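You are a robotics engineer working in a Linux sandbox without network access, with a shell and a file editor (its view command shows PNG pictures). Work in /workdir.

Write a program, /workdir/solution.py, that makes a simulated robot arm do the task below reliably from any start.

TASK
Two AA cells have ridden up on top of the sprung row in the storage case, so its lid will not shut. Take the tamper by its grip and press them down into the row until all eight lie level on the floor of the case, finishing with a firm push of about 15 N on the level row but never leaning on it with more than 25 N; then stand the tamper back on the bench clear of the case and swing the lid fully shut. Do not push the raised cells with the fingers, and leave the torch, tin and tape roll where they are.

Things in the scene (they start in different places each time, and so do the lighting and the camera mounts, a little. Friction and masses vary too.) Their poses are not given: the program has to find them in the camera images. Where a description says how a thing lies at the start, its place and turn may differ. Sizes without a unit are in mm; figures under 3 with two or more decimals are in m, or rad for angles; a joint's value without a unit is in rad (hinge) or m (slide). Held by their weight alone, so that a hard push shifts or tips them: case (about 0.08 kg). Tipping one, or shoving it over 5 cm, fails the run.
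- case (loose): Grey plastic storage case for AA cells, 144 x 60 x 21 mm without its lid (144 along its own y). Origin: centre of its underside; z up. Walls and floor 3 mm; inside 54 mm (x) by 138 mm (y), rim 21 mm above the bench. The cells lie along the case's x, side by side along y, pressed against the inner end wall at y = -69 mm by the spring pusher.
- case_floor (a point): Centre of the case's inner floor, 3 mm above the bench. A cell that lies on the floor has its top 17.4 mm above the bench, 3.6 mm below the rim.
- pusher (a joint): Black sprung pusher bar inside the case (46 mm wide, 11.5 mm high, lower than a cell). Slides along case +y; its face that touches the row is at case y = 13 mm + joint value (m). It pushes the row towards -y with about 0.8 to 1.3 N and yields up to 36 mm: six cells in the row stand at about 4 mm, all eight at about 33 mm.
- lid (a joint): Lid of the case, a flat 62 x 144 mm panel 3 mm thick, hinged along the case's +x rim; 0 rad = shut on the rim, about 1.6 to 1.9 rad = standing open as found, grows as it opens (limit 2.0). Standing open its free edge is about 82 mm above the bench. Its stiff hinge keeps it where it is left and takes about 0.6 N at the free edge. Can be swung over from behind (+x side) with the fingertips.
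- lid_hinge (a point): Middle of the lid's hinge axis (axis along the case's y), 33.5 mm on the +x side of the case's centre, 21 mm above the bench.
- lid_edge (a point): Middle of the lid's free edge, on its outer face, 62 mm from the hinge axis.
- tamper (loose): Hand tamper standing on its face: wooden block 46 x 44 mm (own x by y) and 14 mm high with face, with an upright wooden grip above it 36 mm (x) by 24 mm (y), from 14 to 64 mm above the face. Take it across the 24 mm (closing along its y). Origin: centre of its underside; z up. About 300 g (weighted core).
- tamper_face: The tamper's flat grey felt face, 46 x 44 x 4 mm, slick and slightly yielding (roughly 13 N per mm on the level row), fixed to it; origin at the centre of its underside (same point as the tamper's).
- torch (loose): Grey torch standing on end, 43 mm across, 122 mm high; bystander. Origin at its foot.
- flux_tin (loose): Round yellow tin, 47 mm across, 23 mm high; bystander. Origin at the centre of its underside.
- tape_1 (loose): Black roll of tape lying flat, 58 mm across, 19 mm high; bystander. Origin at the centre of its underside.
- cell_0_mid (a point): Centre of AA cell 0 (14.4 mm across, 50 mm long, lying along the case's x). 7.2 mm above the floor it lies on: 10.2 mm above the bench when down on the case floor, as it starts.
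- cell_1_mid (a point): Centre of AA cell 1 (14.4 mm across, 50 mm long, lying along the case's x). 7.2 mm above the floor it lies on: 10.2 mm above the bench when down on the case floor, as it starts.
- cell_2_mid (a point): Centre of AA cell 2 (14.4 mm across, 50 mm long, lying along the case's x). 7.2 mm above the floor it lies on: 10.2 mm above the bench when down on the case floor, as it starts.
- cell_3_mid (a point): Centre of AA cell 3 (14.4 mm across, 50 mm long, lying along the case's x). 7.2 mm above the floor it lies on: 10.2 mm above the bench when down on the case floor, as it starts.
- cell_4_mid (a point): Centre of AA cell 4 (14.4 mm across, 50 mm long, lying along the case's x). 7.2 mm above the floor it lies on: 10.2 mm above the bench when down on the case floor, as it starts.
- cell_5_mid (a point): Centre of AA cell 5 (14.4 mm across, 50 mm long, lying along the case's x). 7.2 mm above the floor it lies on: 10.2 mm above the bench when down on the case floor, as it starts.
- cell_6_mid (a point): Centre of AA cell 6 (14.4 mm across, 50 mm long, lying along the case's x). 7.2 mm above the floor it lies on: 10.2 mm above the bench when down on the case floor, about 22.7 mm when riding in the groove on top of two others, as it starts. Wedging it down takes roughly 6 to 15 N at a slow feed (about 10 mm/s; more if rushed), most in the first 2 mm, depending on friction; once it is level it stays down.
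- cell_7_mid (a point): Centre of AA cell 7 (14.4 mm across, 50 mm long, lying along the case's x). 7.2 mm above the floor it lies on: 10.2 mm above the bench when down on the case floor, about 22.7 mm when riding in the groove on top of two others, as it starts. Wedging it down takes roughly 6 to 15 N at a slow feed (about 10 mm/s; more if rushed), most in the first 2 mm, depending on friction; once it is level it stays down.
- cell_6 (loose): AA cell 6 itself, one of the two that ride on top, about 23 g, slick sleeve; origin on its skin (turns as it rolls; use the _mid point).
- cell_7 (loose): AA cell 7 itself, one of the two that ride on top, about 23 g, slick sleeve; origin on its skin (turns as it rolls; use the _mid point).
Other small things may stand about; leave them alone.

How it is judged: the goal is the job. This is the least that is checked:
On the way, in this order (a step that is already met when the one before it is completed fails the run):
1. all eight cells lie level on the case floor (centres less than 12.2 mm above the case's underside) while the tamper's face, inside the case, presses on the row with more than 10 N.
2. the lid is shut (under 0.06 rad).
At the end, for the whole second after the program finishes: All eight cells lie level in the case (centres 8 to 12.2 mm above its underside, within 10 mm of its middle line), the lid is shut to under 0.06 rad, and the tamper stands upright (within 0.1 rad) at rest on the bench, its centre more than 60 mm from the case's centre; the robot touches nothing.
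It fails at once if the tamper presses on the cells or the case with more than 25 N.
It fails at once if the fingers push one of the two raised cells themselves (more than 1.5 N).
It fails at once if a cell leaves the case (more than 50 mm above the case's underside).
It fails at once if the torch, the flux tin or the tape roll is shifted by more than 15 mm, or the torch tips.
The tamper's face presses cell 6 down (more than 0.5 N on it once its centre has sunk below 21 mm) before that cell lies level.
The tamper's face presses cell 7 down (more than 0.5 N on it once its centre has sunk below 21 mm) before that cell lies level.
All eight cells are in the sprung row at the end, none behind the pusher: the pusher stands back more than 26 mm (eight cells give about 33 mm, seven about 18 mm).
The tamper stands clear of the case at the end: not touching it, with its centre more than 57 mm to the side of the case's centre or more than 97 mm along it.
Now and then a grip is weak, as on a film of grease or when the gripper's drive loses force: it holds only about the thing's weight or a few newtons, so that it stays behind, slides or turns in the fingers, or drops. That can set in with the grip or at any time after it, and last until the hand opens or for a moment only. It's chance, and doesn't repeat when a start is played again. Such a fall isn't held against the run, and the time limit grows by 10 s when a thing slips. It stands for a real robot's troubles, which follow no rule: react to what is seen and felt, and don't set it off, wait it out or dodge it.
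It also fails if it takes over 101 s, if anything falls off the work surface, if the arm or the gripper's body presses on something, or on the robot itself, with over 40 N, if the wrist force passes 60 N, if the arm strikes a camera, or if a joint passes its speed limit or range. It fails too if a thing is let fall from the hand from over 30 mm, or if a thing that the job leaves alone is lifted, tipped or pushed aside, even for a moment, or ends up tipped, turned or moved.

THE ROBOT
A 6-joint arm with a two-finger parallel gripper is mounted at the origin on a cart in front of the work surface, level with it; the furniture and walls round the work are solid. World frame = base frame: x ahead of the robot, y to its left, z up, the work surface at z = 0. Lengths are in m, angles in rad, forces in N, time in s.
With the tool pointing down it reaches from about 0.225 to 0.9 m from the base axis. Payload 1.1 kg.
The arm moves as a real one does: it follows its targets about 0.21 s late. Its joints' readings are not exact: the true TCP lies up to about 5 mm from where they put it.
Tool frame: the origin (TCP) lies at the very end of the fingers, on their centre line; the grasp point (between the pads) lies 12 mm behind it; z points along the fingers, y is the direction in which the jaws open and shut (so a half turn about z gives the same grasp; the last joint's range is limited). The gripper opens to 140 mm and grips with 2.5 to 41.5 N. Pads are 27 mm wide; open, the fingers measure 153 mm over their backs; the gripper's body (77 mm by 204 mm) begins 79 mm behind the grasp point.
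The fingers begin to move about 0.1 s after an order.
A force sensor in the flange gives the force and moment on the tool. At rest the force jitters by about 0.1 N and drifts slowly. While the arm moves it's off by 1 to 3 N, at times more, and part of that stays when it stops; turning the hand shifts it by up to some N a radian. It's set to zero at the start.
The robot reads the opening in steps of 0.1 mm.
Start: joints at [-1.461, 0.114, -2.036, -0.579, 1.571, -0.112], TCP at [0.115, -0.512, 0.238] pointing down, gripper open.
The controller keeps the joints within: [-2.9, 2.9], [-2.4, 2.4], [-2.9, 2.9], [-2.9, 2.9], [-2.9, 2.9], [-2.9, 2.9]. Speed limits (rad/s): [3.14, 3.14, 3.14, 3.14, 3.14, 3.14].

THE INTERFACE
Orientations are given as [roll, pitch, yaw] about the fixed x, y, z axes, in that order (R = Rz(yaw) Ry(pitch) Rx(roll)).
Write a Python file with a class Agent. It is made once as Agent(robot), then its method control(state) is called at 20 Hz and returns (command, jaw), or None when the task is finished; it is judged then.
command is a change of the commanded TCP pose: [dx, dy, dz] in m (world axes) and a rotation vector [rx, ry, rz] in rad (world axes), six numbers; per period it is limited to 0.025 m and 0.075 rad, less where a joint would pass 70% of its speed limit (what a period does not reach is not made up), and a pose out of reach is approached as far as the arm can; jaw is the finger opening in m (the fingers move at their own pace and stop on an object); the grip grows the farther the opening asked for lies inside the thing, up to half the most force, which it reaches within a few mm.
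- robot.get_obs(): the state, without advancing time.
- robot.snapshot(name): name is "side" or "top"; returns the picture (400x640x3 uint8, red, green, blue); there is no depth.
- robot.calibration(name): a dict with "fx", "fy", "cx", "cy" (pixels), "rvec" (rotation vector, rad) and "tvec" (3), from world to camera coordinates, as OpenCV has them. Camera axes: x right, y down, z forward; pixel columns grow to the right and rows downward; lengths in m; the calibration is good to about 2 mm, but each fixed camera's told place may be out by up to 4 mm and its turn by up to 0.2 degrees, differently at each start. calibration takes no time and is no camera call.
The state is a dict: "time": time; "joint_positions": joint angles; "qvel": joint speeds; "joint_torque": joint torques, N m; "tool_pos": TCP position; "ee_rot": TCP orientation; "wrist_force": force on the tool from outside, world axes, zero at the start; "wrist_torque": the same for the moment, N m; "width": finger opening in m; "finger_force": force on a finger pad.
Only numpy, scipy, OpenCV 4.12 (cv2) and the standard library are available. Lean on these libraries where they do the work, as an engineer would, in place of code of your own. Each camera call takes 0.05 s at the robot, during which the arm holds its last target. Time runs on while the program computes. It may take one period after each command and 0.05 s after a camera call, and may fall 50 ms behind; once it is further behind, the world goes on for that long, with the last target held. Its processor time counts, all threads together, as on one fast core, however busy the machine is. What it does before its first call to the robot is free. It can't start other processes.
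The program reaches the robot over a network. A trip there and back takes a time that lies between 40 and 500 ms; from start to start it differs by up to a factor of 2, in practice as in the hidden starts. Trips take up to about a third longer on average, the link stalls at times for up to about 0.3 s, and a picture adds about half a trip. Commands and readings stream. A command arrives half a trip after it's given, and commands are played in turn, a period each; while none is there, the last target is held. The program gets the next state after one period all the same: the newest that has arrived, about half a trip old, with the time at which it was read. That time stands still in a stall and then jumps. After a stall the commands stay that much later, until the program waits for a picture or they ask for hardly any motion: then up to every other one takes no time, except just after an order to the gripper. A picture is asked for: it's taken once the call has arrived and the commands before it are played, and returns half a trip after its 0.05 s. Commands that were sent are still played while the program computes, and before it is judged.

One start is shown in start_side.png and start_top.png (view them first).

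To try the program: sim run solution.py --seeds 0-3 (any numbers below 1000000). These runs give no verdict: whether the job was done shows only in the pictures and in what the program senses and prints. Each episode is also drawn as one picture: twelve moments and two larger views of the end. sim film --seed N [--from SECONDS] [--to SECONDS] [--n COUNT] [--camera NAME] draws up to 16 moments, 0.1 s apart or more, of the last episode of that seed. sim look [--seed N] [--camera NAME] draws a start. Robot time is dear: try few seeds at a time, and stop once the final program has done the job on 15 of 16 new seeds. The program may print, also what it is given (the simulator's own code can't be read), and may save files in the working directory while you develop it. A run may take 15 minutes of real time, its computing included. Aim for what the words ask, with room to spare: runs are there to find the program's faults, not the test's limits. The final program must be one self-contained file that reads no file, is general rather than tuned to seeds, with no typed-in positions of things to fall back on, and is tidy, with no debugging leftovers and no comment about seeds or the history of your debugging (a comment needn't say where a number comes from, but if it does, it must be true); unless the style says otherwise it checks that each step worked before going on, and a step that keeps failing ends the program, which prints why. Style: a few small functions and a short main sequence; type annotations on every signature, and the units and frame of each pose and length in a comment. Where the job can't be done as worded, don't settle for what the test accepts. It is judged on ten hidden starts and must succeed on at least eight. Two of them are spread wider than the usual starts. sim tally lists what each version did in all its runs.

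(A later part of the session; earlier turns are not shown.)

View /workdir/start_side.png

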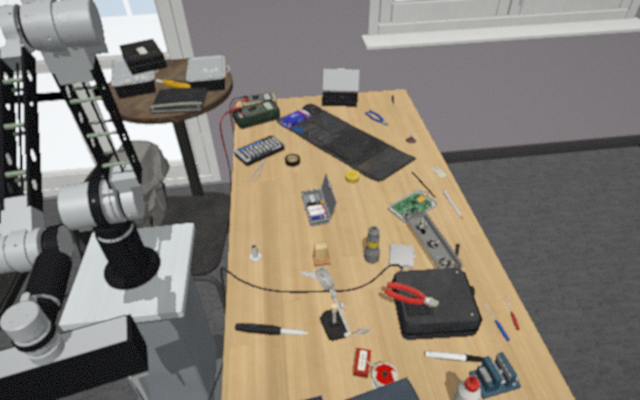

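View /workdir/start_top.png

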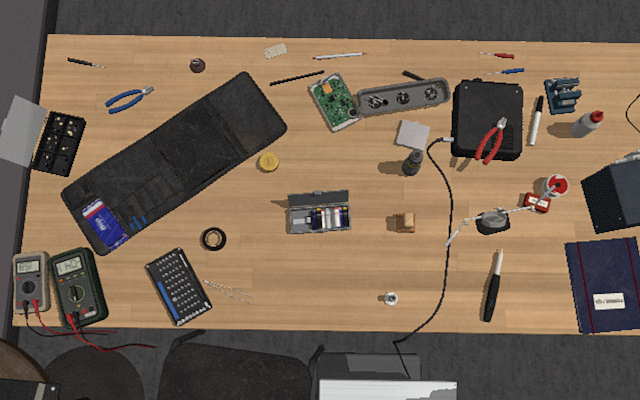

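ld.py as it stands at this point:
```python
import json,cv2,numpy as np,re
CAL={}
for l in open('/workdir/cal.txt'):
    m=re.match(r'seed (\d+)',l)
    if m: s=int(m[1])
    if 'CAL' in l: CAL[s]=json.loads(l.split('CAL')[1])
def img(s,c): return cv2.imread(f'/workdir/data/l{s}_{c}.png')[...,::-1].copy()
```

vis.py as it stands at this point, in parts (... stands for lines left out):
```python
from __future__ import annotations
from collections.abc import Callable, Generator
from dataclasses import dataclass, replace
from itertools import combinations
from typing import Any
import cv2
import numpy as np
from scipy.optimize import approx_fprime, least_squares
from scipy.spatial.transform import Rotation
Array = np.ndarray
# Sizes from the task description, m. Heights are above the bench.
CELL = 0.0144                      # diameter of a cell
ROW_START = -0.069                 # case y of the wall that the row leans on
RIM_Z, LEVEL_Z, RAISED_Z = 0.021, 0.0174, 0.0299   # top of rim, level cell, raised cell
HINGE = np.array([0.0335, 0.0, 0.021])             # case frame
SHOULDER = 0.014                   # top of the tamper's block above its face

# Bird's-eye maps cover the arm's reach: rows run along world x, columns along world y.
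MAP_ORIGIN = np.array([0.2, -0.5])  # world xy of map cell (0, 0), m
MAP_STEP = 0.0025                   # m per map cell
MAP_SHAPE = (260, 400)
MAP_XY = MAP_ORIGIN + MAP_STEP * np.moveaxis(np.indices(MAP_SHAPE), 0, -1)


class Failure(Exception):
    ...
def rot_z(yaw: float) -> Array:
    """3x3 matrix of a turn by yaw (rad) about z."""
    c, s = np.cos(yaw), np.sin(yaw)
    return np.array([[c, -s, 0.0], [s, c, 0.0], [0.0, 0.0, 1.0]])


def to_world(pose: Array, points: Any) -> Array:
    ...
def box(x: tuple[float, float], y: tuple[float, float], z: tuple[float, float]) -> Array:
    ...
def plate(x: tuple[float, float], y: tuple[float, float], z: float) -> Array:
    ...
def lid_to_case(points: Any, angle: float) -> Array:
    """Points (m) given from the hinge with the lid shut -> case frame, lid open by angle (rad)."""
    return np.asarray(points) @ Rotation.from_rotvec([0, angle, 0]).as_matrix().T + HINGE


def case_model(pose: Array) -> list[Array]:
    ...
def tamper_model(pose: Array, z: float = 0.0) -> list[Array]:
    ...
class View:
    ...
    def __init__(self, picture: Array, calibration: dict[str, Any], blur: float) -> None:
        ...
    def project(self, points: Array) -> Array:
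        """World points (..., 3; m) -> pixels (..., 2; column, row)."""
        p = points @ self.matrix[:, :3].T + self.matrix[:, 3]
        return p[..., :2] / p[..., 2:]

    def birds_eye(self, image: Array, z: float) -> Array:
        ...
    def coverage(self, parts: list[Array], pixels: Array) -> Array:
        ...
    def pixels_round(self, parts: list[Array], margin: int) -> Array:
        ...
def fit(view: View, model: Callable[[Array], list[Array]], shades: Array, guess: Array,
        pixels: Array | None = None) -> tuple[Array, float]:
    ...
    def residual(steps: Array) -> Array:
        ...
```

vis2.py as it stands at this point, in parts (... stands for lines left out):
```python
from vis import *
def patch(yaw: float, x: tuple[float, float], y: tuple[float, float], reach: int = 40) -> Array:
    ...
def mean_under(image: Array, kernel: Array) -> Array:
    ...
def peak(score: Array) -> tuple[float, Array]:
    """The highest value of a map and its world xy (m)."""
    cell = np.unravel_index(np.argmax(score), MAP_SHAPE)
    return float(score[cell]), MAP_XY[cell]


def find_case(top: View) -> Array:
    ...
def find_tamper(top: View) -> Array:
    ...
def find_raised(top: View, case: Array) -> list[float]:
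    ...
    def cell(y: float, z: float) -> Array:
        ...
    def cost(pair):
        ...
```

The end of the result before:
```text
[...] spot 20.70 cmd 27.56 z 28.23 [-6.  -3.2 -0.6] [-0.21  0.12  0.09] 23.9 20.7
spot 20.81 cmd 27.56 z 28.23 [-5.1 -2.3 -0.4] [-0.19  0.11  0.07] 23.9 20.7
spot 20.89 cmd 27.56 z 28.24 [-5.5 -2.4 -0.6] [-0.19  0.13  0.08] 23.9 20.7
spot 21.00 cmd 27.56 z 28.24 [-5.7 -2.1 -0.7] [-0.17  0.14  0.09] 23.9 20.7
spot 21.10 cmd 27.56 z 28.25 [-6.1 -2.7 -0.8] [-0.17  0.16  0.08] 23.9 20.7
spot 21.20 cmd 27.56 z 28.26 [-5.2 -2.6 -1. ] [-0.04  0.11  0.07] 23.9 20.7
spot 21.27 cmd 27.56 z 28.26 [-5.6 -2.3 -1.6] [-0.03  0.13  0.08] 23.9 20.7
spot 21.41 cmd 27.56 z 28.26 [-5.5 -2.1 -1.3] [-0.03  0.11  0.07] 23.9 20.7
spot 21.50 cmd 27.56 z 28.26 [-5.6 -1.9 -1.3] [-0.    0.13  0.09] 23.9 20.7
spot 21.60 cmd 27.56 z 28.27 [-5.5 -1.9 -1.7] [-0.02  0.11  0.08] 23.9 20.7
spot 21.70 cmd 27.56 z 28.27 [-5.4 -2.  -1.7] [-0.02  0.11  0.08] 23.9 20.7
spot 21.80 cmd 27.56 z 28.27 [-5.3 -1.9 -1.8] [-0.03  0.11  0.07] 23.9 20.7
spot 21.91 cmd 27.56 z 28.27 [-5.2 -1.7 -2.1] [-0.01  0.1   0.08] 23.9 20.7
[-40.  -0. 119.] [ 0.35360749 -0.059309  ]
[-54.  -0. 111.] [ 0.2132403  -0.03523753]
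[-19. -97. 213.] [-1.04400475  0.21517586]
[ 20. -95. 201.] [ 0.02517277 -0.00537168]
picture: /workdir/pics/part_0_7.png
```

```bash
cd /workdir; cat > solution.py <<'E'
"""Tamp two raised AA cells into their case, stand the tamper aside and shut the lid.

The top camera finds the case and the tamper. The tamper is carried low to a free spot beside
the case and gripped there with the fingertips on its block, so that it cannot slide up while
pressing. The side camera then sees tamper and case together, which cancels the errors of the
cameras and of the arm. The whole row is tamped under force control, and the height at which
the tamper stops tells whether the cells are level.

Lengths are in m, angles in rad and forces in N unless marked otherwise. A "pose" is
(x, y, yaw) in the world frame; the case's pose has the lid angle as a fourth number.
"""
from __future__ import annotations

from collections.abc import Callable, Generator
from dataclasses import dataclass
from typing import Any

import cv2
import numpy as np
from scipy.optimize import approx_fprime, least_squares
from scipy.spatial.transform import Rotation

Array = np.ndarray
Span = tuple[float, float]
Steps = Generator[Array, None, Any]    # yields one change of (x, y, z, yaw), world, per period

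# Heights above the bench, m.
LEVEL_Z, RIM_Z, SHUT_Z = 0.0174, 0.021, 0.024   # top of a level cell, the rim, the shut lid
HOVER_Z = 0.038                        # tamper's face, clear of the raised cells
HIGH_GRIP_Z = 0.040                    # TCP, with the gripper's body clear of the torch
TRAVEL_Z = 0.16                        # TCP, clear of everything on the bench
SHOULDER = 0.014                       # top of the tamper's block above its face, m
HINGE = np.array([0.0335, 0.0, 0.021])  # lid hinge, case frame, m
STATIONS = (0.006, -0.036)             # case y, m: two prints of the face span every groove
OPEN, EASED, LOOSE, TIGHT = 0.056, 0.036, 0.028, 0.010   # jaw orders round the 24 mm grip, m
FIRM_N, WEDGE_N, TOUCH_N = 15.0, 19.0, 4.0   # final push, most for wedging, a touch
PERIOD = 0.05                          # s

# Bird's-eye maps cover the arm's reach: rows run along world x, columns along world y.
MAP_ORIGIN = np.array([0.2, -0.5])     # world xy of map cell (0, 0), m
MAP_STEP = 0.0025                      # m per map cell
MAP_SHAPE = (260, 440)
MAP_XY = MAP_ORIGIN + MAP_STEP * np.moveaxis(np.indices(MAP_SHAPE), 0, -1)


class Failure(Exception):
    """A step did not work; the message says why."""


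# ---------------------------------------------------------------- shapes

def rot_z(yaw: float) -> Array:
    """3x3 matrix of a turn by yaw (rad) about z."""
    return Rotation.from_rotvec([0, 0, yaw]).as_matrix()


def to_world(pose: Array, points: Any) -> Array:
    """Points (..., 3; m) in the frame of a pose -> world frame."""
    return np.asarray(points) @ rot_z(pose[2]).T + [pose[0], pose[1], 0.0]


def to_local(pose: Array, xy: Array) -> Array:
    """World xy (..., 2; m) -> xy in the frame of a pose."""
    return (xy - pose[:2]) @ rot_z(pose[2])[:2, :2]


def lid_to_case(points: Any, angle: float) -> Array:
    """Points (m) given from the hinge with the lid shut -> case frame, lid open by angle (rad)."""
    return np.asarray(points) @ Rotation.from_rotvec([0, angle, 0]).as_matrix().T + HINGE


def box(x: Span, y: Span, z: Span) -> Array:
    """The six outward-wound faces (6x4x3, m) of a box given by its spans in mm."""
    corners = np.array([[a, b, c] for a in x for b in y for c in z]) / 1000
    return corners[[[0, 1, 3, 2], [4, 6, 7, 5], [0, 4, 5, 1],
                    [2, 3, 7, 6], [0, 2, 6, 4], [1, 5, 7, 3]]]


# A model is a stack of boxes, back to front, with the warmth (see View) expected of each.
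TRAY, LID = box((-30, 30), (-72, 72), (0, 21)), box((-62, 0), (-72, 72), (0, 3))
TAMPER = np.array([box((-23, 23), (-22, 22), (0, 4)), box((-23, 23), (-22, 22), (4, 14)),
                   box((-18, 18), (-12, 12), (14, 64))])
FINGER = box((-13.5, 13.5), (-3.5, 3.5), (14, 105))
CASE_WARMTH, TAMPER_WARMTH = np.array([0.0, 0.0]), np.array([0.6, 1.4, 1.0])
HELD_WARMTH = np.array([0.6, 1.5, 0.0, 1.0, 0.0])


def case_model(pose: Array) -> Array:
    """Tray and lid (world, m) at the case's pose."""
    return to_world(pose, [TRAY, lid_to_case(LID, pose[3])])


def tamper_model(pose: Array) -> Array:
    """Felt, block and grip (world, m) of the tamper standing at a pose."""
    return to_world(pose, TAMPER)


def held_model(pose: Array, z: float, eye: Array) -> Array:
    """Tamper, face at height z (m), between the fingers (world, m) for a camera at eye (world, m)."""
    near = np.array([0, 0.0155 * np.sign(to_local(pose, eye[:2])[1]), 0])
    return to_world(pose, [TAMPER[0], TAMPER[1], FINGER - near, TAMPER[2], FINGER + near]) + [0, 0, z]


# ---------------------------------------------------------------- vision

class View:
    """One picture with its camera, and colour cues that shadows do not change."""

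    def __init__(self, robot: Any, name: str) -> None:
        self.rgb = robot.snapshot(name).astype(np.float32)
        c = robot.calibration(name)
        turn = cv2.Rodrigues(np.asarray(c["rvec"], float))[0]
        lens = np.array([[c["fx"], 0, c["cx"]], [0, c["fy"], c["cy"]], [0, 0, 1]])
        self.matrix = lens @ np.column_stack([turn, c["tvec"]])   # world m -> pixels
        self.eye = -turn.T @ c["tvec"]                            # camera's place, world m
        self.blur = {"top": 0.9, "side": 1.3}[name]               # sigma of an edge, pixels
        log = np.log(cv2.GaussianBlur(self.rgb, (0, 0), 0.7) + 4)
        warmth, redness = log[..., 0] - log[..., 2], log[..., 0] - log[..., 1]
        wood = self.birds_eye(warmth, 0.0) > 0.3
        self.warmth = warmth / np.median(self.birds_eye(warmth, 0.0)[wood])     # grey 0, bench 1
        self.redness = redness - np.median(self.birds_eye(redness, 0.0)[wood])  # bench 0

    def project(self, points: Array) -> Array:
        """World points (..., 3; m) -> pixels (..., 2; column, row)."""
        p = points @ self.matrix[:, :3].T + self.matrix[:, 3]
        return p[..., :2] / p[..., 2:]

    def birds_eye(self, image: Array, z: float) -> Array:
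        """The image resampled on the map grid, in the plane at world height z (m)."""
        grid = np.array([[0, MAP_STEP, MAP_ORIGIN[0]], [MAP_STEP, 0, MAP_ORIGIN[1]],
                         [0, 0, z], [0, 0, 1]])
        return cv2.warpPerspective(image, self.matrix @ grid, MAP_SHAPE[::-1],
                                   flags=cv2.INTER_LINEAR | cv2.WARP_INVERSE_MAP)

    def region(self, points: Array, margin: int) -> Array:
        """Mask of the pixels within margin (pixels) of the outline of world points (m)."""
        hull = cv2.convexHull(self.project(points).reshape(-1, 2).round().astype(np.int32))
        mask = cv2.fillConvexPoly(np.zeros(self.warmth.shape, np.uint8), hull, 1)
        return cv2.dilate(mask, np.ones((2 * margin + 1,) * 2, np.uint8)) > 0

    def coverage(self, model: Array, pixels: Array) -> Array:
        """Share of each pixel (3xN, homogeneous) in which each box of the model is seen."""
        quads = self.project(model)
        edges = np.roll(quads, -1, axis=2) - quads
        facing = edges[..., 0, 0] * edges[..., 1, 1] < edges[..., 0, 1] * edges[..., 1, 0]
        inward = edges[..., ::-1] * [1, -1] / np.linalg.norm(edges, axis=3, keepdims=True)
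        lines = np.concatenate([inward, -(inward * quads).sum(3, keepdims=True)], axis=3)[facing]
        inside = 0.5 + 0.5 * np.tanh((lines * 0.85 / self.blur).astype(np.float32) @ pixels)
        faces = np.maximum(inside[:, :2] + inside[:, 2:] - 1, 0).prod(1)
        cover = np.minimum(np.eye(len(model))[:, facing.nonzero()[0]] @ faces, 1)
        for i in range(1, len(model)):
            cover[:i] *= 1 - cover[i]
        return cover.T


def fit(view: View, model: Callable[[Array], Array], warmth: Array, guesses: Any, mask: Array,
        backdrop: Array | None = None, tries: int = 1) -> tuple[Array, float]:
    """Match model(world x m, y m, then any angles in rad) to the masked pixels, refining the best
    guesses. Returns the parameters and the share of the backdrop's misfit that is left."""
    rows, columns = mask.nonzero()
    pixels = np.array([columns, rows, np.ones_like(rows)], np.float32)
    seen = np.clip(view.warmth[mask], 0, 1.7)
    behind = np.ones(len(seen)) if backdrop is None else np.clip(backdrop[mask], 0, 1.05)
    unit = np.array([0.002, 0.002, 0.03, 0.05])[:len(guesses[0])]

    def misfit(parameters: Array) -> Array:
        cover = view.coverage(model(parameters), pixels)
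        cover = np.column_stack([cover, behind * (1 - cover.sum(1))])
        error = seen - cover @ np.append(warmth, 1)
        # The lighting shifts each part's warmth a little.
        return error - cover @ np.linalg.solve(cover.T @ cover + 8 * np.eye(len(warmth) + 1), cover.T @ error)

    def refine(guess: Array) -> tuple[float, Array]:
        def residual(steps: Array) -> Array:
            return misfit(guess + steps * unit)
        best = least_squares(residual, 0 * unit, lambda steps: approx_fprime(steps, residual, 0.05),
                             loss="soft_l1", f_scale=0.1, ftol=1e-4, xtol=1e-2, max_nfev=15)
        return best.cost, guess + best.x * unit

    ranked = sorted(np.asarray(guesses), key=lambda guess: np.abs(misfit(guess)).sum())
    _, best = min(map(refine, ranked[:tries]), key=lambda result: result[0])
    return best, float(np.sum(misfit(best) ** 2) / np.sum((seen - behind) ** 2))


def patch(yaw: float, x: Span, y: Span) -> Array:
    """Map kernel: 1 inside the rectangle with these spans (mm), turned by yaw (rad)."""
    reach = int(np.hypot(max(np.abs(x)), max(np.abs(y))) / 1000 / MAP_STEP) + 1
    cells = np.moveaxis(np.mgrid[-reach:reach + 1, -reach:reach + 1], 0, -1)
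    local = cells @ rot_z(yaw)[:2, :2] * MAP_STEP * 1000
    return ((local >= (x[0], y[0])) & (local <= (x[1], y[1]))).all(2).astype(np.float32)


def share(image: Array, yaw: float, x: Span, y: Span) -> Array:
    """Mean of a map over a rectangle (spans in mm, turned by yaw in rad) about every map cell."""
    kernel = patch(yaw, x, y)
    return cv2.filter2D(image.astype(np.float32), -1, kernel / kernel.sum())


def peak(score: Array) -> tuple[float, Array]:
    """The highest value of a map and its world xy (m)."""
    cell = np.unravel_index(np.argmax(score), MAP_SHAPE)
    return float(score[cell]), MAP_XY[cell]


def lookup(image: Array, xy: Array) -> Array:
    """Values of a map at world xy (..., 2; m)."""
    cell = np.clip(np.round((xy - MAP_ORIGIN) / MAP_STEP).astype(int), 0, np.array(MAP_SHAPE) - 1)
    return image[cell[..., 0], cell[..., 1]]


def find_case(top: View) -> Array:
    """Pose of the open case: a grey oblong with bench round it and stripes at one end."""
    grey = top.birds_eye(top.warmth, RIM_Z) < 0.55
    light = top.birds_eye(np.log(top.rgb[..., 1] + 20), RIM_Z)
    stripes = np.minimum(np.abs(light - cv2.GaussianBlur(light, (0, 0), 3)) * 5, 1)
    found = [(*peak(3.2 * share(grey, yaw, (-32, 45), (-74, 74)) - 3.2 * share(grey, yaw, (-46, 45), (-88, 88))
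                    + 0.5 * share(stripes, yaw, (-25, 25), (-69, 17))), yaw)
             for yaw in np.radians(np.arange(-75, 76, 7.5))]
    _, xy, yaw = max(found, key=lambda candidate: candidate[0])
    guess = np.array([*xy, yaw, 1.75])
    pose, left = fit(top, case_model, CASE_WARMTH, [guess], top.region(case_model(guess), 5))
    if left > 0.35:
        raise Failure("no open case in the top picture")
    return pose


def find_tamper(top: View) -> Array:
    """Pose of the standing tamper: a square that is a little redder than the bench."""
    warmth, redness = (top.birds_eye(cue, SHOULDER) for cue in (top.warmth, top.redness))
    block = np.clip((warmth - 1.05) * 6, 0, 1) * (redness > 0.03) * (redness < 0.35)
    foreign = np.abs(warmth - 1.25) > 0.6
    _, xy = peak(share(block - foreign, 0, (-25, 25), (-25, 25)) - share(block, 0, (-45, 45), (-45, 45)))
    guesses = [(*(xy + (dx, dy)), yaw) for dx in (0, 0.006, 0.012) for dy in (-0.003, 0.003)
               for yaw in np.arange(12) * np.pi / 12]
    mask = top.region(tamper_model(np.array([*xy, 0.0])), 6) & (top.warmth > 0.75)
    pose, left = fit(top, tamper_model, TAMPER_WARMTH, guesses, mask, tries=6)
    if left > 0.6:
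        raise Failure("no standing tamper in the top picture")
    return pose


def row_is_full(top: View, case: Array) -> bool:
    """Whether the black pusher stands where eight cells put it."""
    return True


@dataclass
class Scene:
    """What one look from both cameras shows, with the hand out of the way."""
    top: View
    side: View
    case: Array         # pose by the top camera
    case_by_side: Array  # pose by the side camera
    tamper: Array       # pose by the top camera
    room: Array         # map: distance to the nearest thing other than the tamper, m
    tall: Array         # map: things, other than the case, that the gripper's body could hit


def survey(robot: Any) -> Scene:
    """Look with both cameras and find the case, the tamper and the free bench."""
    top, side = View(robot, "top"), View(robot, "side")
    case, tamper = find_case(top), find_tamper(top)
    by_side, _ = fit(side, lambda xy: case_model(np.r_[xy, case[2:]]), CASE_WARMTH, [case[:2]],
                     side.region(case_model(case), 6))
    warmth = top.birds_eye(top.warmth, 0.0)
    taken = (np.abs(warmth - 1.1) > 0.45) & (np.linalg.norm(MAP_XY - tamper[:2], axis=2) > 0.036)
    room = cv2.distanceTransform((~taken).astype(np.uint8), cv2.DIST_L2, 5) * MAP_STEP
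    tall = np.all([np.abs(view.birds_eye(view.warmth, z) - 1) > 0.35
                   for view in (top, side) for z in (0.02, 0.10)], axis=0)
    tall &= (np.abs(to_local(case, MAP_XY)) > (0.06, 0.078)).any(2)
    return Scene(top, side, case, np.r_[by_side, case[2:]], tamper, room, tall)


# ---------------------------------------------------------------- planning

def wrist_yaw(yaws: Any, xy: Array) -> float:
    """The first of the tool yaws (rad) that the last joint can reach at world xy (m)."""
    bearing = np.arctan2(xy[1], xy[0]) - 0.1
    return float(next(yaw for yaw in yaws if abs(bearing - yaw) < 2.7))


def body_overlap(scene: Scene, yaw: float) -> Array:
    """Map: how much that is tall lies under the gripper's body with the tool at yaw (rad)."""
    return share(scene.tall, yaw, (-80, 42), (-118, 118))


def choose_spot(scene: Scene, yaw: float) -> Array:
    """World xy (m) of free bench beside the row, away from the lid and seen by the side camera."""
    local = to_local(scene.case, MAP_XY)
    allowed = (local[..., 0] < -0.074) | ((local[..., 0] < -0.015) & (np.abs(local[..., 1]) > 0.116))
    hidden = share(scene.side.birds_eye(scene.side.warmth, 0.007) < 0.6, yaw, (-25, 25), (-25, 25))
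    cost = (np.linalg.norm(local - (0, np.mean(STATIONS)), axis=2) + 6 * np.maximum(0.042 - scene.room, 0)
            + 0.2 * hidden + 20 * body_overlap(scene, yaw))
    return peak(np.where(allowed & (np.linalg.norm(MAP_XY, axis=2) > 0.28), -cost, -np.inf))[1]


def choose_via(scene: Scene, start: Array, goal: Array) -> Array:
    """World xy (m) of the corner of a short two-leg path that keeps the tamper clear of things."""
    vias = MAP_XY[::6, ::6].reshape(-1, 2)
    along = np.linspace(0, 1, 30)[:, None, None]
    cost = np.zeros(len(vias))
    for end in (start, goal):
        squeeze = np.maximum(0.052 - lookup(scene.room, end + along * (vias - end)), 0)
        length = np.linalg.norm(vias - end, axis=1)
        cost += length * (1 + np.mean((squeeze / 0.006) ** 2, axis=0)) + 0.1 * length ** 2
    return vias[np.argmin(cost)]


# ---------------------------------------------------------------- the arm

class Arm:
    """Motions of the downward-pointing tool. Targets are TCP (x, y, z in m, yaw in rad), world."""

    def __init__(self, state: dict[str, Any]) -> None:
        self.state = state
        self.fresh = True                  # the last reading is newer than the one before
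        self.target = np.r_[state["tool_pos"], state["ee_rot"][2]]
        self.jaw = OPEN

    def update(self, state: dict[str, Any]) -> None:
        self.fresh = state["time"] > self.state["time"]
        self.state = state

    @property
    def tcp(self) -> Array:
        """Measured TCP, world m."""
        return np.asarray(self.state["tool_pos"])

    @property
    def lift(self) -> float:
        """Upward force on the tool, N, including the sensor's drift."""
        return float(self.state["wrist_force"][2])

    def step(self, change: Any = (0, 0, 0, 0)) -> Array:
        self.target = self.target + change
        return np.asarray(change, float)

    def wait(self, seconds: float, done: Callable[[], bool] = bool) -> Steps:
        """Hold still for that long by the robot's clock, or until done()."""
        end = self.state["time"] + seconds
        while self.state["time"] < end and not done():
            yield self.step()

    def settle(self) -> Steps:
        """Wait for the arm to come to rest at its target."""
        def error() -> float:
            return float(np.linalg.norm(self.tcp - self.target[:3]))
        yield from self.wait(0.3)
        yield from self.wait(1.2, lambda: error() < 0.002 and np.abs(self.state["qvel"]).max() < 0.015)
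        if error() > 0.01:
            raise Failure("the arm does not reach its target")

    def follow(self, targets: Any, speed: float, alarm: Callable[[], bool] = bool) -> Steps:
        """Run smoothly through the targets at a mean speed (m/s); False if alarm() stopped it."""
        path = np.vstack([self.target, targets])
        legs = np.diff(path, axis=0)
        times = np.r_[0, np.cumsum(np.maximum(np.linalg.norm(legs[:, :3], axis=1) / speed,
                                              np.abs(legs[:, 3]) / 0.85) + 1e-6)]
        count = int(max(times[-1], 0.3) / PERIOD) + 1
        for t in times[-1] * (1 - np.cos(np.linspace(0, np.pi, count + 1)[1:])) / 2:
            if alarm():
                return False
            yield self.step([np.interp(t, times, axis) for axis in path.T] - self.target)
        return True

    def move(self, targets: Any, speed: float) -> Steps:
        """Run through the targets at a mean speed (m/s) and come to rest."""
        yield from self.follow(targets, speed)
        yield from self.settle()

    def at_height(self, z: float) -> Array:
        """The present target at another world height z (m)."""
        return np.r_[self.target[:2], z, self.target[3]]

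    def feed(self, force: float, speed: float, floor: float, zero: float) -> Steps:
        """Go down at up to speed (m/s), slowing as the load (N above zero) nears force.
        True once it is reached, False if the TCP gets to the world height floor (m) first."""
        end, loaded = self.state["time"] + 15, 0
        while loaded < 2:
            if self.tcp[2] < floor or self.state["time"] > end:
                return False
            load = self.lift - zero
            loaded = loaded + self.fresh if load > 0.95 * force else 0
            # Orders must not run far ahead of the readings; the arm gives about 1 mm per 4 N.
            ahead = self.tcp[2] - self.target[2] - max(load, 0) / 4000
            go = self.fresh and not loaded and ahead < 0.0035
            yield self.step([0, 0, -go * speed * PERIOD * np.clip(1 - load / force, 0.15, 1), 0])
        return True

    def touch(self, floor: float) -> Steps:
        """Go down until something is felt, no lower than world height floor (m); returns the height."""
        if not (yield from self.feed(TOUCH_N, 0.006, floor, self.lift)):
            raise Failure("nothing felt under the hand")
        yield from self.wait(0.3)
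        return float(self.tcp[2])

    def set_jaw(self, opening: float) -> Steps:
        """Order an opening (m) and wait until the fingers have got there or stopped."""
        self.jaw = opening
        yield from self.wait(0.9, lambda: abs(self.state["width"] - opening) < 0.0015)
        yield from self.wait(0.1)

    def gripping(self) -> bool:
        """Whether the pads are on the tamper's grip with their full force."""
        return abs(self.state["width"] - 0.024) < 0.003 and self.state["finger_force"] > 16


# ---------------------------------------------------------------- the job

class Agent:
    """Runs the job as one sequence that yields a command per period."""

    def __init__(self, robot: Any) -> None:
        self.robot = robot
        self.arm = Arm(robot.get_obs())
        self.scene: Scene
        self.bench_z = 0.0             # TCP height that the arm reads with its tips on the bench, m
        self.offset = np.zeros(2)      # TCP xy as read, less the held tamper's by the side camera, m
        self.sequence = self.main()

    def control(self, state: dict[str, Any]) -> tuple[list[float], float] | None:
        self.arm.update(state)
        try:
            dx, dy, dz, turn = next(self.sequence)
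        except StopIteration:
            return None
        except Failure as failure:
            print(f"Stopped: {failure}")
            return None
        return [dx, dy, dz, 0.0, 0.0, turn], self.arm.jaw

    def main(self) -> Steps:
        self.scene = survey(self.robot)
        yield from self.retry(self.level_cells, 3)
        yield from self.retry(self.shut_lid, 2)
        print("Done: cells level, tamper parked, lid shut")

    def retry(self, stage: Callable[[], Steps], tries: int) -> Steps:
        """Run a stage; after a failure look afresh and run it again, so many times in all."""
        for _ in range(tries - 1):
            try:
                return (yield from stage())
            except Failure as failure:
                print(f"Trying again: {failure}")
                yield from self.look_again()
        yield from stage()

    def level_cells(self) -> Steps:
        """Fetch the tamper, tamp the row, stand the tamper beside the case and check the result."""
        case = self.scene.case
        yaw = wrist_yaw(case[2] + np.array([-0.5, 0.5]) * np.pi, to_world(case, [-0.075, 0, 0]))
        spot = np.r_[choose_spot(self.scene, yaw), 0.0, yaw]     # target, height set when used
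        yield from self.take_tamper(yaw)
        yield from self.bring_tamper(spot)
        try:
            for y in STATIONS:
                yield from self.tamp(y)
        except Failure:
            yield from self.park(spot)
            raise
        yield from self.park(spot)
        yield from self.look_again()
        if not row_is_full(self.scene.top, self.scene.case):
            raise Failure("the row does not hold eight cells")
        if (np.abs(to_local(self.scene.case, self.scene.tamper[:2])) < (0.062, 0.102)).all():
            raise Failure("the tamper stands too near the case")

    def look_again(self) -> Steps:
        """Let go, swing the empty hand out of the top camera's way and survey the bench."""
        arm = self.arm
        yield from arm.set_jaw(OPEN)
        yield from arm.follow(arm.at_height(TRAVEL_Z), 0.2)
        aside = rot_z(-0.75) @ [*self.scene.case[:2], 0]
        yield from arm.move([*aside[:2], TRAVEL_Z + 0.04, arm.target[3] - 0.75], 0.3)
        self.scene = survey(self.robot)

    def take_tamper(self, press_yaw: float) -> Steps:
        """Grip the tamper high up, across its 24 mm, turned as near press_yaw (rad) as may be."""
        arm, xy = self.arm, self.scene.tamper[:2]
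        for quarter in (0.0, 0.5):
            yaws = self.scene.tamper[2] + (np.arange(-3, 4) + quarter) * np.pi
            yaw = wrist_yaw(sorted(yaws, key=lambda yaw: abs(yaw - press_yaw)), xy)
            yield from arm.follow([*xy, TRAVEL_Z, yaw], 0.3)
            yield from arm.follow([*xy, 0.08, yaw], 0.15)
            yield from arm.settle()
            yield from arm.move([*xy, HIGH_GRIP_Z, yaw], 0.08)
            yield from arm.set_jaw(TIGHT)
            if abs(arm.state["width"] - 0.036) > 0.003:     # else it has the grip's long way
                return (yield from self.grip())
            yield from arm.set_jaw(OPEN)
        raise Failure("the tamper's grip does not fit the fingers")

    def grip(self) -> Steps:
        """Make sure that the closed fingers hold firmly, gripping afresh if they feel weak."""
        for _ in range(3):
            if self.arm.gripping():
                return
            yield from self.arm.set_jaw(EASED)
            yield from self.arm.set_jaw(TIGHT)
        if not self.arm.gripping():
            raise Failure("no firm hold of the tamper")

    def seat(self) -> Steps:
        """With the tamper resting on something, grip it anew with the fingertips on its block.
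        Returns the TCP's world height (m)."""
        yield from self.arm.set_jaw(LOOSE)
        height = yield from self.arm.touch(0.004)
        yield from self.arm.set_jaw(TIGHT)
        yield from self.grip()
        return height

    def bring_tamper(self, spot: Array) -> Steps:
        """Carry the tamper low to the spot (a target), seat it and see where it is in the hand."""
        arm, z = self.arm, HIGH_GRIP_Z + 0.009
        via = choose_via(self.scene, arm.target[:2], spot[:2])
        yield from arm.follow(arm.at_height(z), 0.03)
        yield from arm.move([[*via, z, spot[3]], [*spot[:2], z, spot[3]]], 0.12)
        if abs(arm.state["width"] - 0.024) > 0.003:
            raise Failure("the tamper was lost on the way")
        yield from arm.touch(0.004)
        yield from arm.set_jaw(LOOSE)
        yield from arm.move(arm.at_height(SHOULDER + 0.007), 0.04)
        self.bench_z = (yield from self.seat()) - SHOULDER
        self.offset = self.scene.case[:2] - self.scene.case_by_side[:2]
        shifts = [(dx, dy) for dx in np.arange(-2, 3) * 0.005 for dy in np.arange(-3, 4) * 0.005]
        self.offset -= self.sight_tamper(shifts)

    def sight_tamper(self, shifts: Any) -> Array:
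        """World xy (m) by which the side camera sees the held tamper off from where it should be;
        shifts (world xy, m) are the places to search. One that has slid down seems nearer."""
        side, tcp, yaw = View(self.robot, "side"), self.arm.tcp, self.arm.target[3]

        def model(shift: Array) -> Array:
            pose = np.r_[tcp[:2] - self.offset + shift, yaw]
            return held_model(pose, tcp[2] - self.bench_z - SHOULDER, side.eye)

        mask = side.region(np.array([model(np.array(shift))[:2] for shift in shifts]), 3)
        shift, left = fit(side, model, HELD_WARMTH, shifts, mask, self.scene.side.warmth, tries=2)
        if left > 0.6:
            raise Failure("the side camera does not see the tamper in the hand")
        return shift

    def holding(self) -> bool:
        """Whether the grip feels firm and the tamper is seen where it belongs."""
        shifts = [(0, -0.005 * i) for i in range(9)]
        return self.arm.gripping() and np.linalg.norm(self.sight_tamper(shifts)) < 0.0055

    def recover(self) -> Steps:
        """Follow a slipped tamper down, let go of it and seat it again."""
        print("The tamper slipped; gripping it again")
        yield from self.arm.touch(0.004)
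        yield from self.arm.set_jaw(EASED)
        yield from self.seat()

    def hoist(self) -> Steps:
        """Raise the tamper straight up, clear of the raised cells, and check that it came along."""
        for _ in range(3):
            yield from self.arm.move(self.arm.at_height(self.bench_z + SHOULDER + HOVER_Z), 0.05)
            if self.holding():
                return
            yield from self.recover()
        raise Failure("the tamper keeps slipping")

    def carry(self, xy: Array) -> Steps:
        """Move the hoisted tamper to TCP xy (world, m), stopping to look if it feels lighter.
        False if it slipped; it has then been gripped again where it landed."""
        arm, arrived = self.arm, False
        while not arrived:
            limit = arm.lift + 2.0
            arrived = yield from arm.follow(np.r_[xy, arm.target[2:]], 0.04,
                                            lambda: arm.lift > limit or not arm.gripping())
            yield from arm.settle()
            if not self.holding():
                yield from self.recover()
                return False
        return True

    def tamp(self, y: float) -> Steps:
        """Press the row level under the tamper at case y (m), ending with the firm push."""
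        arm, face = self.arm, self.bench_z + SHOULDER     # TCP height with the face on the bench
        for x in (0.0, -0.0045, 0.0045):                  # case x, m: feel for the way past the rim
            yield from self.hoist()
            if not (yield from self.carry(to_world(self.scene.case_by_side, [x, y, 0])[:2] + self.offset)):
                raise Failure("the slip may have moved the case")
            zero = arm.lift
            if not (yield from arm.feed(WEDGE_N, 0.004, face + RIM_Z + 0.004, zero)):
                yield from arm.feed(FIRM_N, 0.003, face + LEVEL_Z - 0.005, zero)
                yield from arm.wait(0.8)
            load, excess = arm.lift - zero, arm.tcp[2] - face - LEVEL_Z
            print(f"Pushed with {load:.1f} N, {excess * 1000:+.1f} mm from the level row")
            if excess < 0.0018 and load > FIRM_N - 2.5:
                return
        raise Failure("the row does not go level")

    def park(self, spot: Array) -> Steps:
        """Stand the held tamper on the bench at the spot (a target)."""
        for _ in range(3):
            yield from self.hoist()
            if (yield from self.carry(spot[:2])):
                break
        else:
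            raise Failure("the tamper keeps slipping")
        arm, zero = self.arm, self.arm.lift
        yield from arm.follow(arm.at_height(self.bench_z + SHOULDER + 0.005), 0.025, lambda: arm.lift > zero + 6)
        yield from arm.settle()
        yield from arm.feed(TOUCH_N, 0.005, self.bench_z + SHOULDER - 0.004, zero)

    def shut_lid(self) -> Steps:
        """Swing the lid over from behind with the closed fingertips and press it home."""
        arm, case = self.arm, self.scene.case
        yaws = case[2] + np.array([-0.5, 0.5, 0.0]) * np.pi
        yaw = wrist_yaw(sorted(yaws, key=lambda yaw: lookup(body_overlap(self.scene, yaw), case[:2]) > 1e-3), case[:2])
        tip = np.array([0.0135 if yaw == case[2] else 0.0065, 0, 0])    # TCP from the leading corner
        arc = [lid_to_case([-0.048, 0, 0.003], angle) + tip for angle in np.linspace(np.pi / 2, 0.16, 12)]
        behind = lid_to_case([-0.062, 0, 0.003], max(case[3], np.pi / 2) + 0.1)[0] + tip[0] + 0.014
        path = to_world(case, [[behind, 0, TRAVEL_Z], [behind, 0, arc[0][2]], *arc])     # world, m
        path += [*(self.scene.case_by_side[:2] + self.offset - case[:2]), self.bench_z]
        path = np.column_stack([path, np.full(len(path), yaw)])
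        arm.jaw = 0.0
        yield from arm.move(path[0], 0.3)
        yield from arm.move(path[1], 0.1)
        zero = arm.lift
        yield from arm.follow(path[2:], 0.035, lambda: arm.lift > zero + 8)
        yield from arm.settle()
        excess = (yield from arm.touch(self.bench_z + SHUT_Z - 0.004)) - self.bench_z - SHUT_Z
        yield from arm.move(arm.at_height(0.1), 0.1)
        print(f"Lid pressed {excess * 1000:+.1f} mm from its shut height")
        if excess > 0.002:
            raise Failure("the lid does not shut")
E
cat > off.py <<'E'
from ld import *
import solution as S, sys, time
class R:
    def __init__(s,k): s.k=k
    def snapshot(s,n): return img(s.k,n)
    def calibration(s,n): return CAL.get(s.k,CAL[0])[n]
of=S.fit; L=[]
def f(*a,**k):
    r=of(*a,**k); L.append(round(r[1],2)); return r
S.fit=f
out=[]
for s in range(int(sys.argv[1]),int(sys.argv[2])):
    L.clear();t=time.process_time()
    try: sc=S.survey(R(s))
    except S.Failure as e: print(s,e,L); continue
    yaw=S.wrist_yaw(sc.case[2]+np.array([-.5,.5])*np.pi,S.to_world(sc.case,[-.075,0,0]))
    sp=S.choose_spot(sc,yaw);via=S.choose_via(sc,sc.tamper[:2],sp)
    print(s,sc.case.round(4),sc.tamper.round(4),((sc.case_by_side-sc.case)[:2]*1e3).round(1),L,(S.to_local(sc.case,sp)*1e3).round(),round(yaw,2),round(time.process_time()-t,2))
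    im=sc.top.birds_eye(sc.top.rgb,0)[...,::-1].astype(np.uint8).copy(); im[sc.tall]=(255,0,255)
    P=lambda p:np.round((np.array(p)[...,:2]-S.MAP_ORIGIN)/S.MAP_STEP).astype(np.int32)[...,::-1].copy()
    cv2.polylines(im,[P([sc.tamper[:2],via,sp])],False,(0,0,255))
    for b in (S.tamper_model(sc.tamper)[2,5],S.tamper_model(np.r_[sp,yaw])[1,5],S.case_model(sc.case)[0,5]): cv2.polylines(im,[P(b)],True,(0,255,0))
    out.append(im[::-1,::-1][40:250,40:340])
while len(out)%6: out.append(out[0]*0)
cv2.imwrite('z.png',np.vstack([np.hstack(out[i:i+6]) for i in range(0,len(out),6)]))
E
export OMP_NUM_THREADS=1 OPENBLAS_NUM_THREADS=1; python off.py 0 28
```

View /workdir/z.png

```text
0 [ 0.4186  0.2072 -0.392   1.7834] [ 0.4969 -0.097   2.5129] [-4.3  3.5] [0.08, 0.05, 0.05] [-75.  86.] -1.96 0.45
1 [0.4505 0.2199 0.3568 1.6748] [0.5597 0.0869 1.4544] [ 5.2 -6. ] [0.09, 0.05, 0.06] [-74. -47.] -1.21 0.45
2 [ 0.5175  0.0991 -0.3285  1.8544] [ 0.5571 -0.1061  2.8896] [-2.3  5.9] [0.08, 0.07, 0.08] [-74. -14.] -1.9 0.45
3 [0.537  0.196  0.0667 1.8531] [0.5887 0.0068 0.6626] [1.  0.4] [0.07, 0.09, 0.1] [-74. -29.] -1.5 0.46
4 [ 0.4855  0.2962 -0.3425  1.8431] [0.4131 0.059  2.4374] [3.1 3. ] [0.07, 0.07, 0.07] [-74. -17.] -1.91 0.45
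5 [ 0.4594  0.2972 -0.1765  1.7227] [ 0.532  -0.0132  2.7756] [-1.7  6.8] [0.08, 0.15, 0.12] [-74. -23.] -1.75 0.45
6 [ 0.5408  0.2342 -0.102   1.8816] [0.5346 0.0548 0.8128] [1.2 7. ] [0.11, 0.17, 0.11] [-74. -19.] -1.67 0.47
7 [ 0.4307  0.262  -0.2209  1.8757] [0.5585 0.0302 1.1938] [-3.4  4. ] [0.07, 0.07, 0.08] [ -18. -116.] -1.79 0.46
8 [0.4896 0.1842 0.2298 1.8152] [ 0.5233 -0.0159  0.2501] [ 2.  -2.2] [0.07, 0.22, 0.07] [-74. -23.] -1.34 0.46
9 [0.4944 0.2445 0.2186 1.8332] [ 0.4109 -0.1104  0.3232] [-10.8   6.7] [0.07, 0.1, 0.12] [-74. -14.] -1.35 0.45
10 [ 0.6301  0.1625 -0.284   1.6916] [0.4305 0.0114 1.3331] [-2.   8.5] [0.09, 0.06, 0.11] [-74. -14.] -1.85 0.46
11 [ 0.3825  0.2769 -0.3825  1.6825] [ 0.5036 -0.0347  2.4607] [5.6 6.5] [0.1, 0.03, 0.1] [-27. 122.] -1.95 0.46
12 [ 0.476   0.3304 -0.2626  1.7241] [0.5165 0.0439 0.4581] [-6.   2.2] [0.08, 0.07, 0.13] [-74.  -7.] -1.83 0.44
13 [ 0.5574  0.195  -0.1923  1.7384] [ 0.4654 -0.0409  2.0132] [-5.7  4.5] [0.09, 0.06, 0.1] [-74. -12.] -1.76 0.46
14 [0.6227 0.1208 0.2902 1.6509] [0.4884 0.0089 2.6163] [ 0.  -8.8] [0.07, 0.05, 0.11] [-74. -20.] -1.28 0.45
15 [ 0.4591  0.2389 -0.3649  1.8996] [ 0.5555 -0.0436  0.7317] [0.2 0.9] [0.12, 0.21, 0.07] [-74. -14.] -1.94 0.45
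16 [ 0.5089  0.2723 -0.1247  1.6113] [0.4423 0.0116 3.0762] [2.1 2.9] [0.08, 0.06, 0.08] [-74. -24.] -1.7 0.45
17 [ 0.4956  0.209  -0.1085  1.8154] [ 0.4446 -0.0196  2.7561] [-1.5 -5.7] [0.13, 0.08, 0.09] [-74. -17.] -1.68 0.45
18 [ 0.507   0.3154 -0.3358  1.5975] [ 0.4727 -0.035   1.6681] [-4.   6.1] [0.08, 0.09, 0.11] [-74. -29.] -1.91 0.45
19 [ 0.5114  0.1683 -0.3518  1.6312] [0.4848 0.0201 0.8491] [-1.5 -1.8] [0.1, 0.05, 0.06] [-74. -20.] -1.92 0.44
20 [0.5827 0.2374 0.0144 1.6613] [ 0.4934 -0.0843  0.0833] [ 2.2 -1.3] [0.07, 0.23, 0.15] [-75. -14.] -1.56 0.46
21 [ 0.5671  0.1297 -0.3288  1.6321] [ 0.4645 -0.0541  1.096 ] [-8.2 -4.3] [0.13, 0.07, 0.09] [-74.  -6.] -1.9 0.45
22 [0.4493 0.1986 0.1191 1.5979] [ 0.5725 -0.0712  0.6086] [-2.3  8. ] [0.09, 0.13, 0.11] [-74. -58.] -1.45 0.44
23 [ 0.594   0.2386 -0.317   1.6248] [0.4291 0.0785 2.2151] [-5.8  4.9] [0.08, 0.08, 0.21] [-75. -18.] -1.89 0.45
24 [0.5735 0.2978 0.0079 1.6834] [0.5314 0.0285 1.8849] [  0.5 -11.1] [0.13, 0.3, 0.31] [-76. -15.] -1.56 0.45
25 [ 0.5198  0.0882 -0.1032  1.6161] [ 0.4696 -0.0524  1.3075] [2.5 8.9] [0.14, 0.1, 0.1] [-74. -11.] -1.67 0.45
26 [0.614  0.1721 0.1666 1.6198] [0.4293 0.0703 1.185 ] [ 1.5 -6.4] [0.09, 0.05, 0.18] [-74. -10.] -1.4 0.46
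27 [ 0.4703  0.1821 -0.141   1.9212] [ 0.4879  0.0345 -0.0755] [-1.8  5.2] [0.08, 0.06, 0.07] [-74. -13.] -1.71 0.45
```

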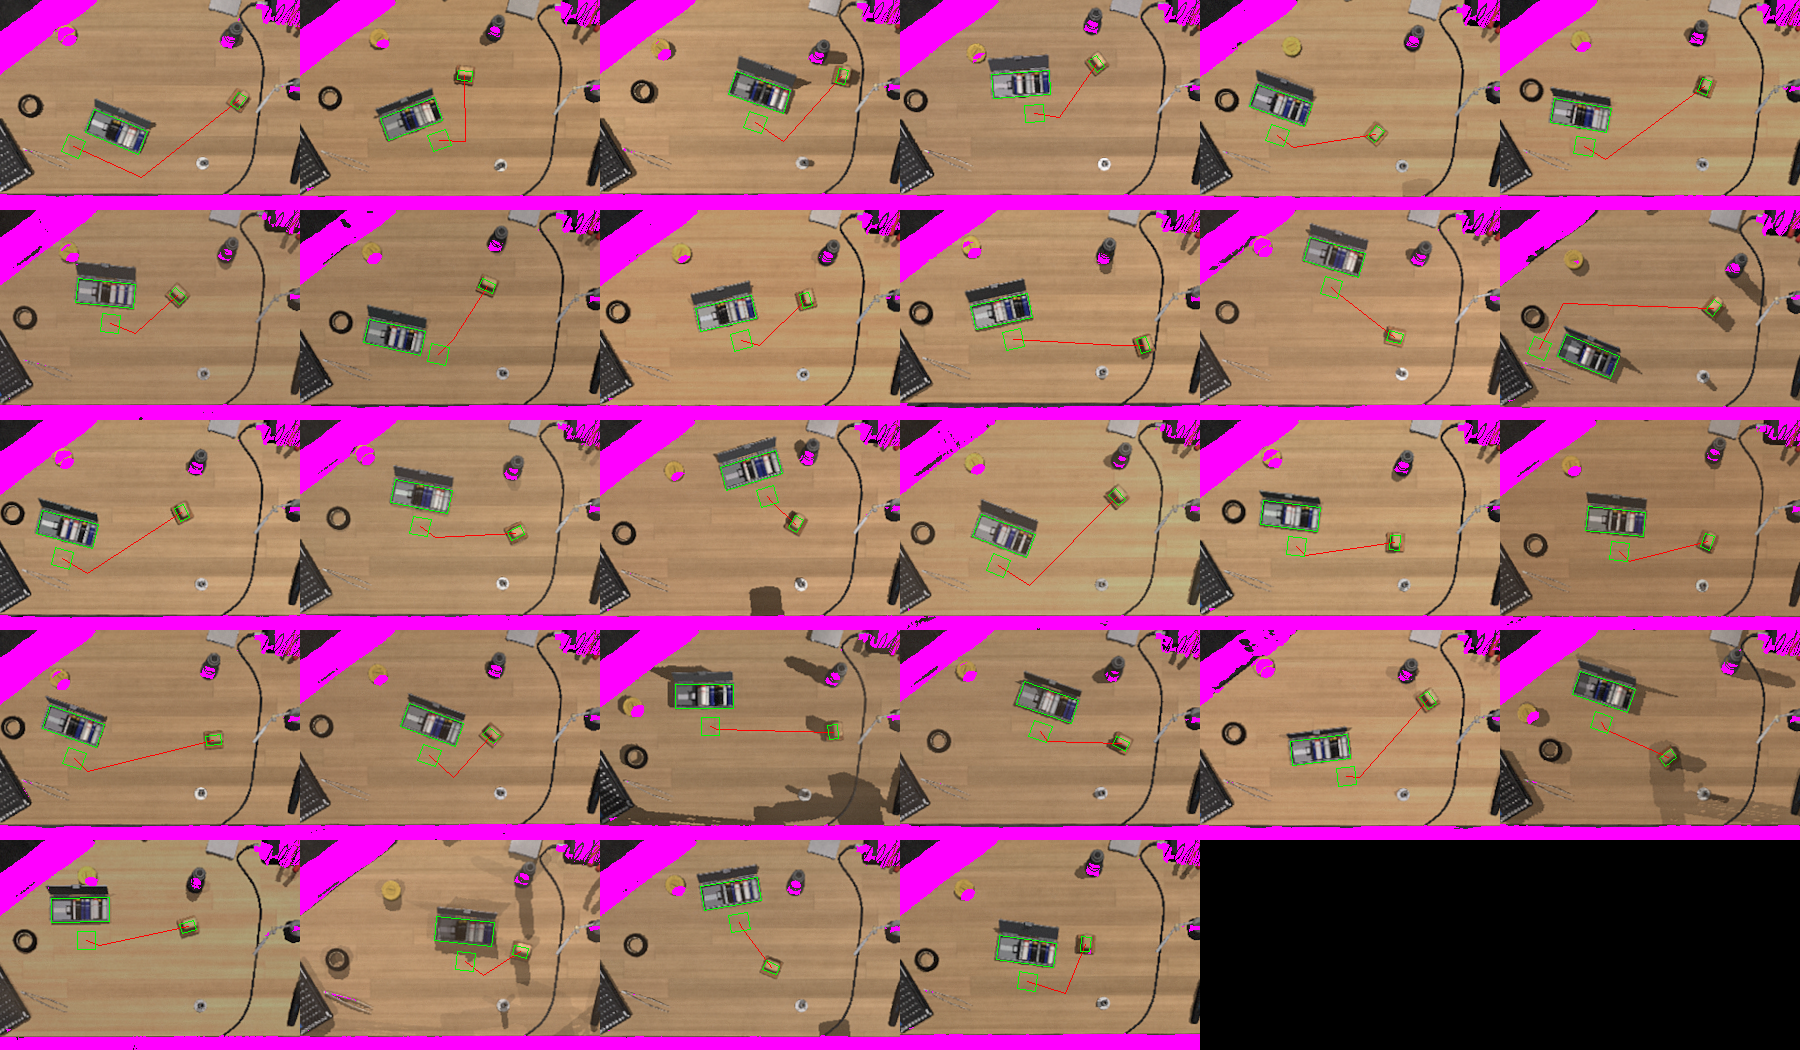

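```bash
cd /workdir; python - <<'E'
s=open('solution.py').read()
a=s.index("    tall = np.all(");b=s.index("    return Scene(")
s=s[:a]+'''    # Upright things are grey from foot to head in both views; wide patches are only flat and dark.
    upright = np.all([view.birds_eye(view.warmth, z) < 0.65 for view in (top, side) for z in (0.01, 0.10)], axis=0)
    _, labels, stats, _ = cv2.connectedComponentsWithStats(upright.astype(np.uint8))
    area = stats[labels, cv2.CC_STAT_AREA] * MAP_STEP ** 2
    tall = upright & (area > 0.012 ** 2) & (area < 0.05 ** 2)
    tall &= (np.abs(to_local(case, MAP_XY)) > (0.06, 0.078)).any(2)
'''+s[b:]
s=s.replace("            + 0.2 * hidden + 20","            + 0.2 * np.linalg.norm(MAP_XY - scene.tamper[:2], axis=2) + 0.2 * hidden + 20")
open('solution.py','w').write(s)
E
cat > dbg_tail.py <<'E'

import pickle, os, sys
LOG=[];PICS=[];T=[0.0]
_fit=fit
def fit(view,model,warmth,guesses,mask,backdrop=None,tries=1):
    r=_fit(view,model,warmth,guesses,mask,backdrop,tries)
    print(f"{T[0]:.1f} fit{len(warmth)}",(r[0]*1000).round(1).tolist(),round(r[1],2))
    PICS.append((T[0],len(warmth),view.rgb.astype(np.uint8),view.matrix,model(r[0]),r[0]))
    return r
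_A=Agent
class Agent(_A):
    def control(s,st):
        T[0]=st['time']
        r=super().control(st)
        g=s.sequence;n=[]
        while g is not None and hasattr(g,'gi_code'): n.append(g.gi_code.co_name);g=g.gi_yieldfrom
        LOG.append(('/'.join(n[2:]),dict(st),s.arm.target.copy(),s.arm.jaw))
        if r is None:
            print('bench_z',round(s.bench_z*1e3,1),'offset',(s.offset*1e3).round(1))
            pickle.dump((LOG,PICS),open(f'/workdir/data/run_{int(PICS[0][5][0]*1000)}.pkl','wb'))
        return r
E
cat > mk.sh <<'E'
cat solution.py dbg_tail.py > dbg.py
E
cat > tl.py <<'E'
import pickle,sys,numpy as np
log,pics=pickle.load(open(sys.argv[1],'rb'))
last=None
for tag,st,t,j in log:
    if (len(sys.argv)==2 and tag!=last) or (len(sys.argv)>2 and float(sys.argv[2])<st['time']<float(sys.argv[3])):
        print(f"{st['time']:.2f} {tag} cmd {t[2]*1e3:.1f}",(st['tool_pos']*1e3).round(1),st['wrist_force'].round(1),round(st['width']*1e3,1),round(st['finger_force'],1))
    last=tag
E
export OMP_NUM_THREADS=1 OPENBLAS_NUM_THREADS=1; python off.py 0 28 | awk '{print $1,$(NF-3),$(NF-2),$(NF-1)}' | tr '\n' ';'; sh mk.sh; sim run dbg.py --seeds 3; python tl.py $(ls -t data/run_*|head -1)
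```

```text
0 [-74. -20.] -1.96;1 [-74. -26.] -1.21;2 [-74. -22.] -1.9;3 [-74. -29.] -1.5;4 [-75. -31.] -1.91;5 [-74. -23.] -1.75;6 [-74. -19.] -1.67;7 [-74. -26.] -1.79;8 [-74. -33.] -1.34;9 [-74. -27.] -1.35;10 [-74. -32.] -1.85;11 [-74. -24.] -1.95;12 [-74. -26.] -1.83;13 [-74. -25.] -1.76;14 [-74. -20.] -1.28;15 [-74. -27.] -1.94;16 [-74. -24.] -1.7;17 [-74. -40.] -1.68;18 [-74. -29.] -1.91;19 [-74. -20.] -1.92;20 [-76. -29.] -1.56;21 [-75. -28.] -1.9;22 [-74. -35.] -1.45;23 [-75. -34.] -1.89;24 [-76. -30.] -1.56;25 [-74. -34.] -1.67;26 [-74. -25.] -1.4;27 [-74. -30.] -1.71;seed 3: stopped at 9.66 s: the program stopped with an error, or used up its computing time (9.66 s, 0.46 s of it while the program computed)
  peaks (forces smoothed over 0.04 s; joint_speed as a share of its limit): {'wrist_N': 3.48, 'joint_speed': 0.56}
  printed:
    Traceback (most recent call last):
      File "/workdir/dbg.py", line 646, in control
        r=super().control(st)
      File "/workdir/dbg.py", line 427, in control
        dx, dy, dz, turn = next(self.sequence)
                           ~~~~^^^^^^^^^^^^^^^
      File "/workdir/dbg.py", line 437, in main
        yield from self.retry(self.level_cells, 3)
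      File "/workdir/dbg.py", line 445, in retry
        return (yield from stage())
                ^^^^^^^^^^^^^^^^^^
      File "/workdir/dbg.py", line 457, in level_cells
        yield from self.bring_tamper(spot)
      File "/workdir/dbg.py", line 523, in bring_tamper
        yield from arm.touch(0.004)
      File "/workdir/dbg.py", line 395, in touch
        if not (yield from self.feed(TOUCH_N, 0.006, floor, self.lift)):
                ^^^^^^^^^^^^^^^^^^^^^^^^^^^^^^^^^^^^^^^^^^^^^^^^^^^^^^
      File "/workdir/dbg.py", line 390, in feed
        yield self.step([0, 0, -go * speed * PERIOD * np.clip(1 - load / force, 0.15, 1), 0])
                               ^^^
    TypeError: The numpy boolean negative, the `-` operator, is not supported, use the `~` operator or the logical_not function instead.
    0.0 fit2 [537.0, 195.9, 67.5, 1853.8] 0.07
    0.0 fit3 [588.7, 6.9, 657.4] 0.09
    0.0 fit2 [537.9, 196.5] 0.1
seed 3 drawn, picture: /workdir/pics/film_34_3.png
1 run
ls: cannot access 'data/run_*': No such file or directory
Traceback (most recent call last):
  File "/workdir/tl.py", line 2, in <module>
    log,pics=pickle.load(open(sys.argv[1],'rb'))
                              ~~~~~~~~^^^
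IndexError: list index out of range
```

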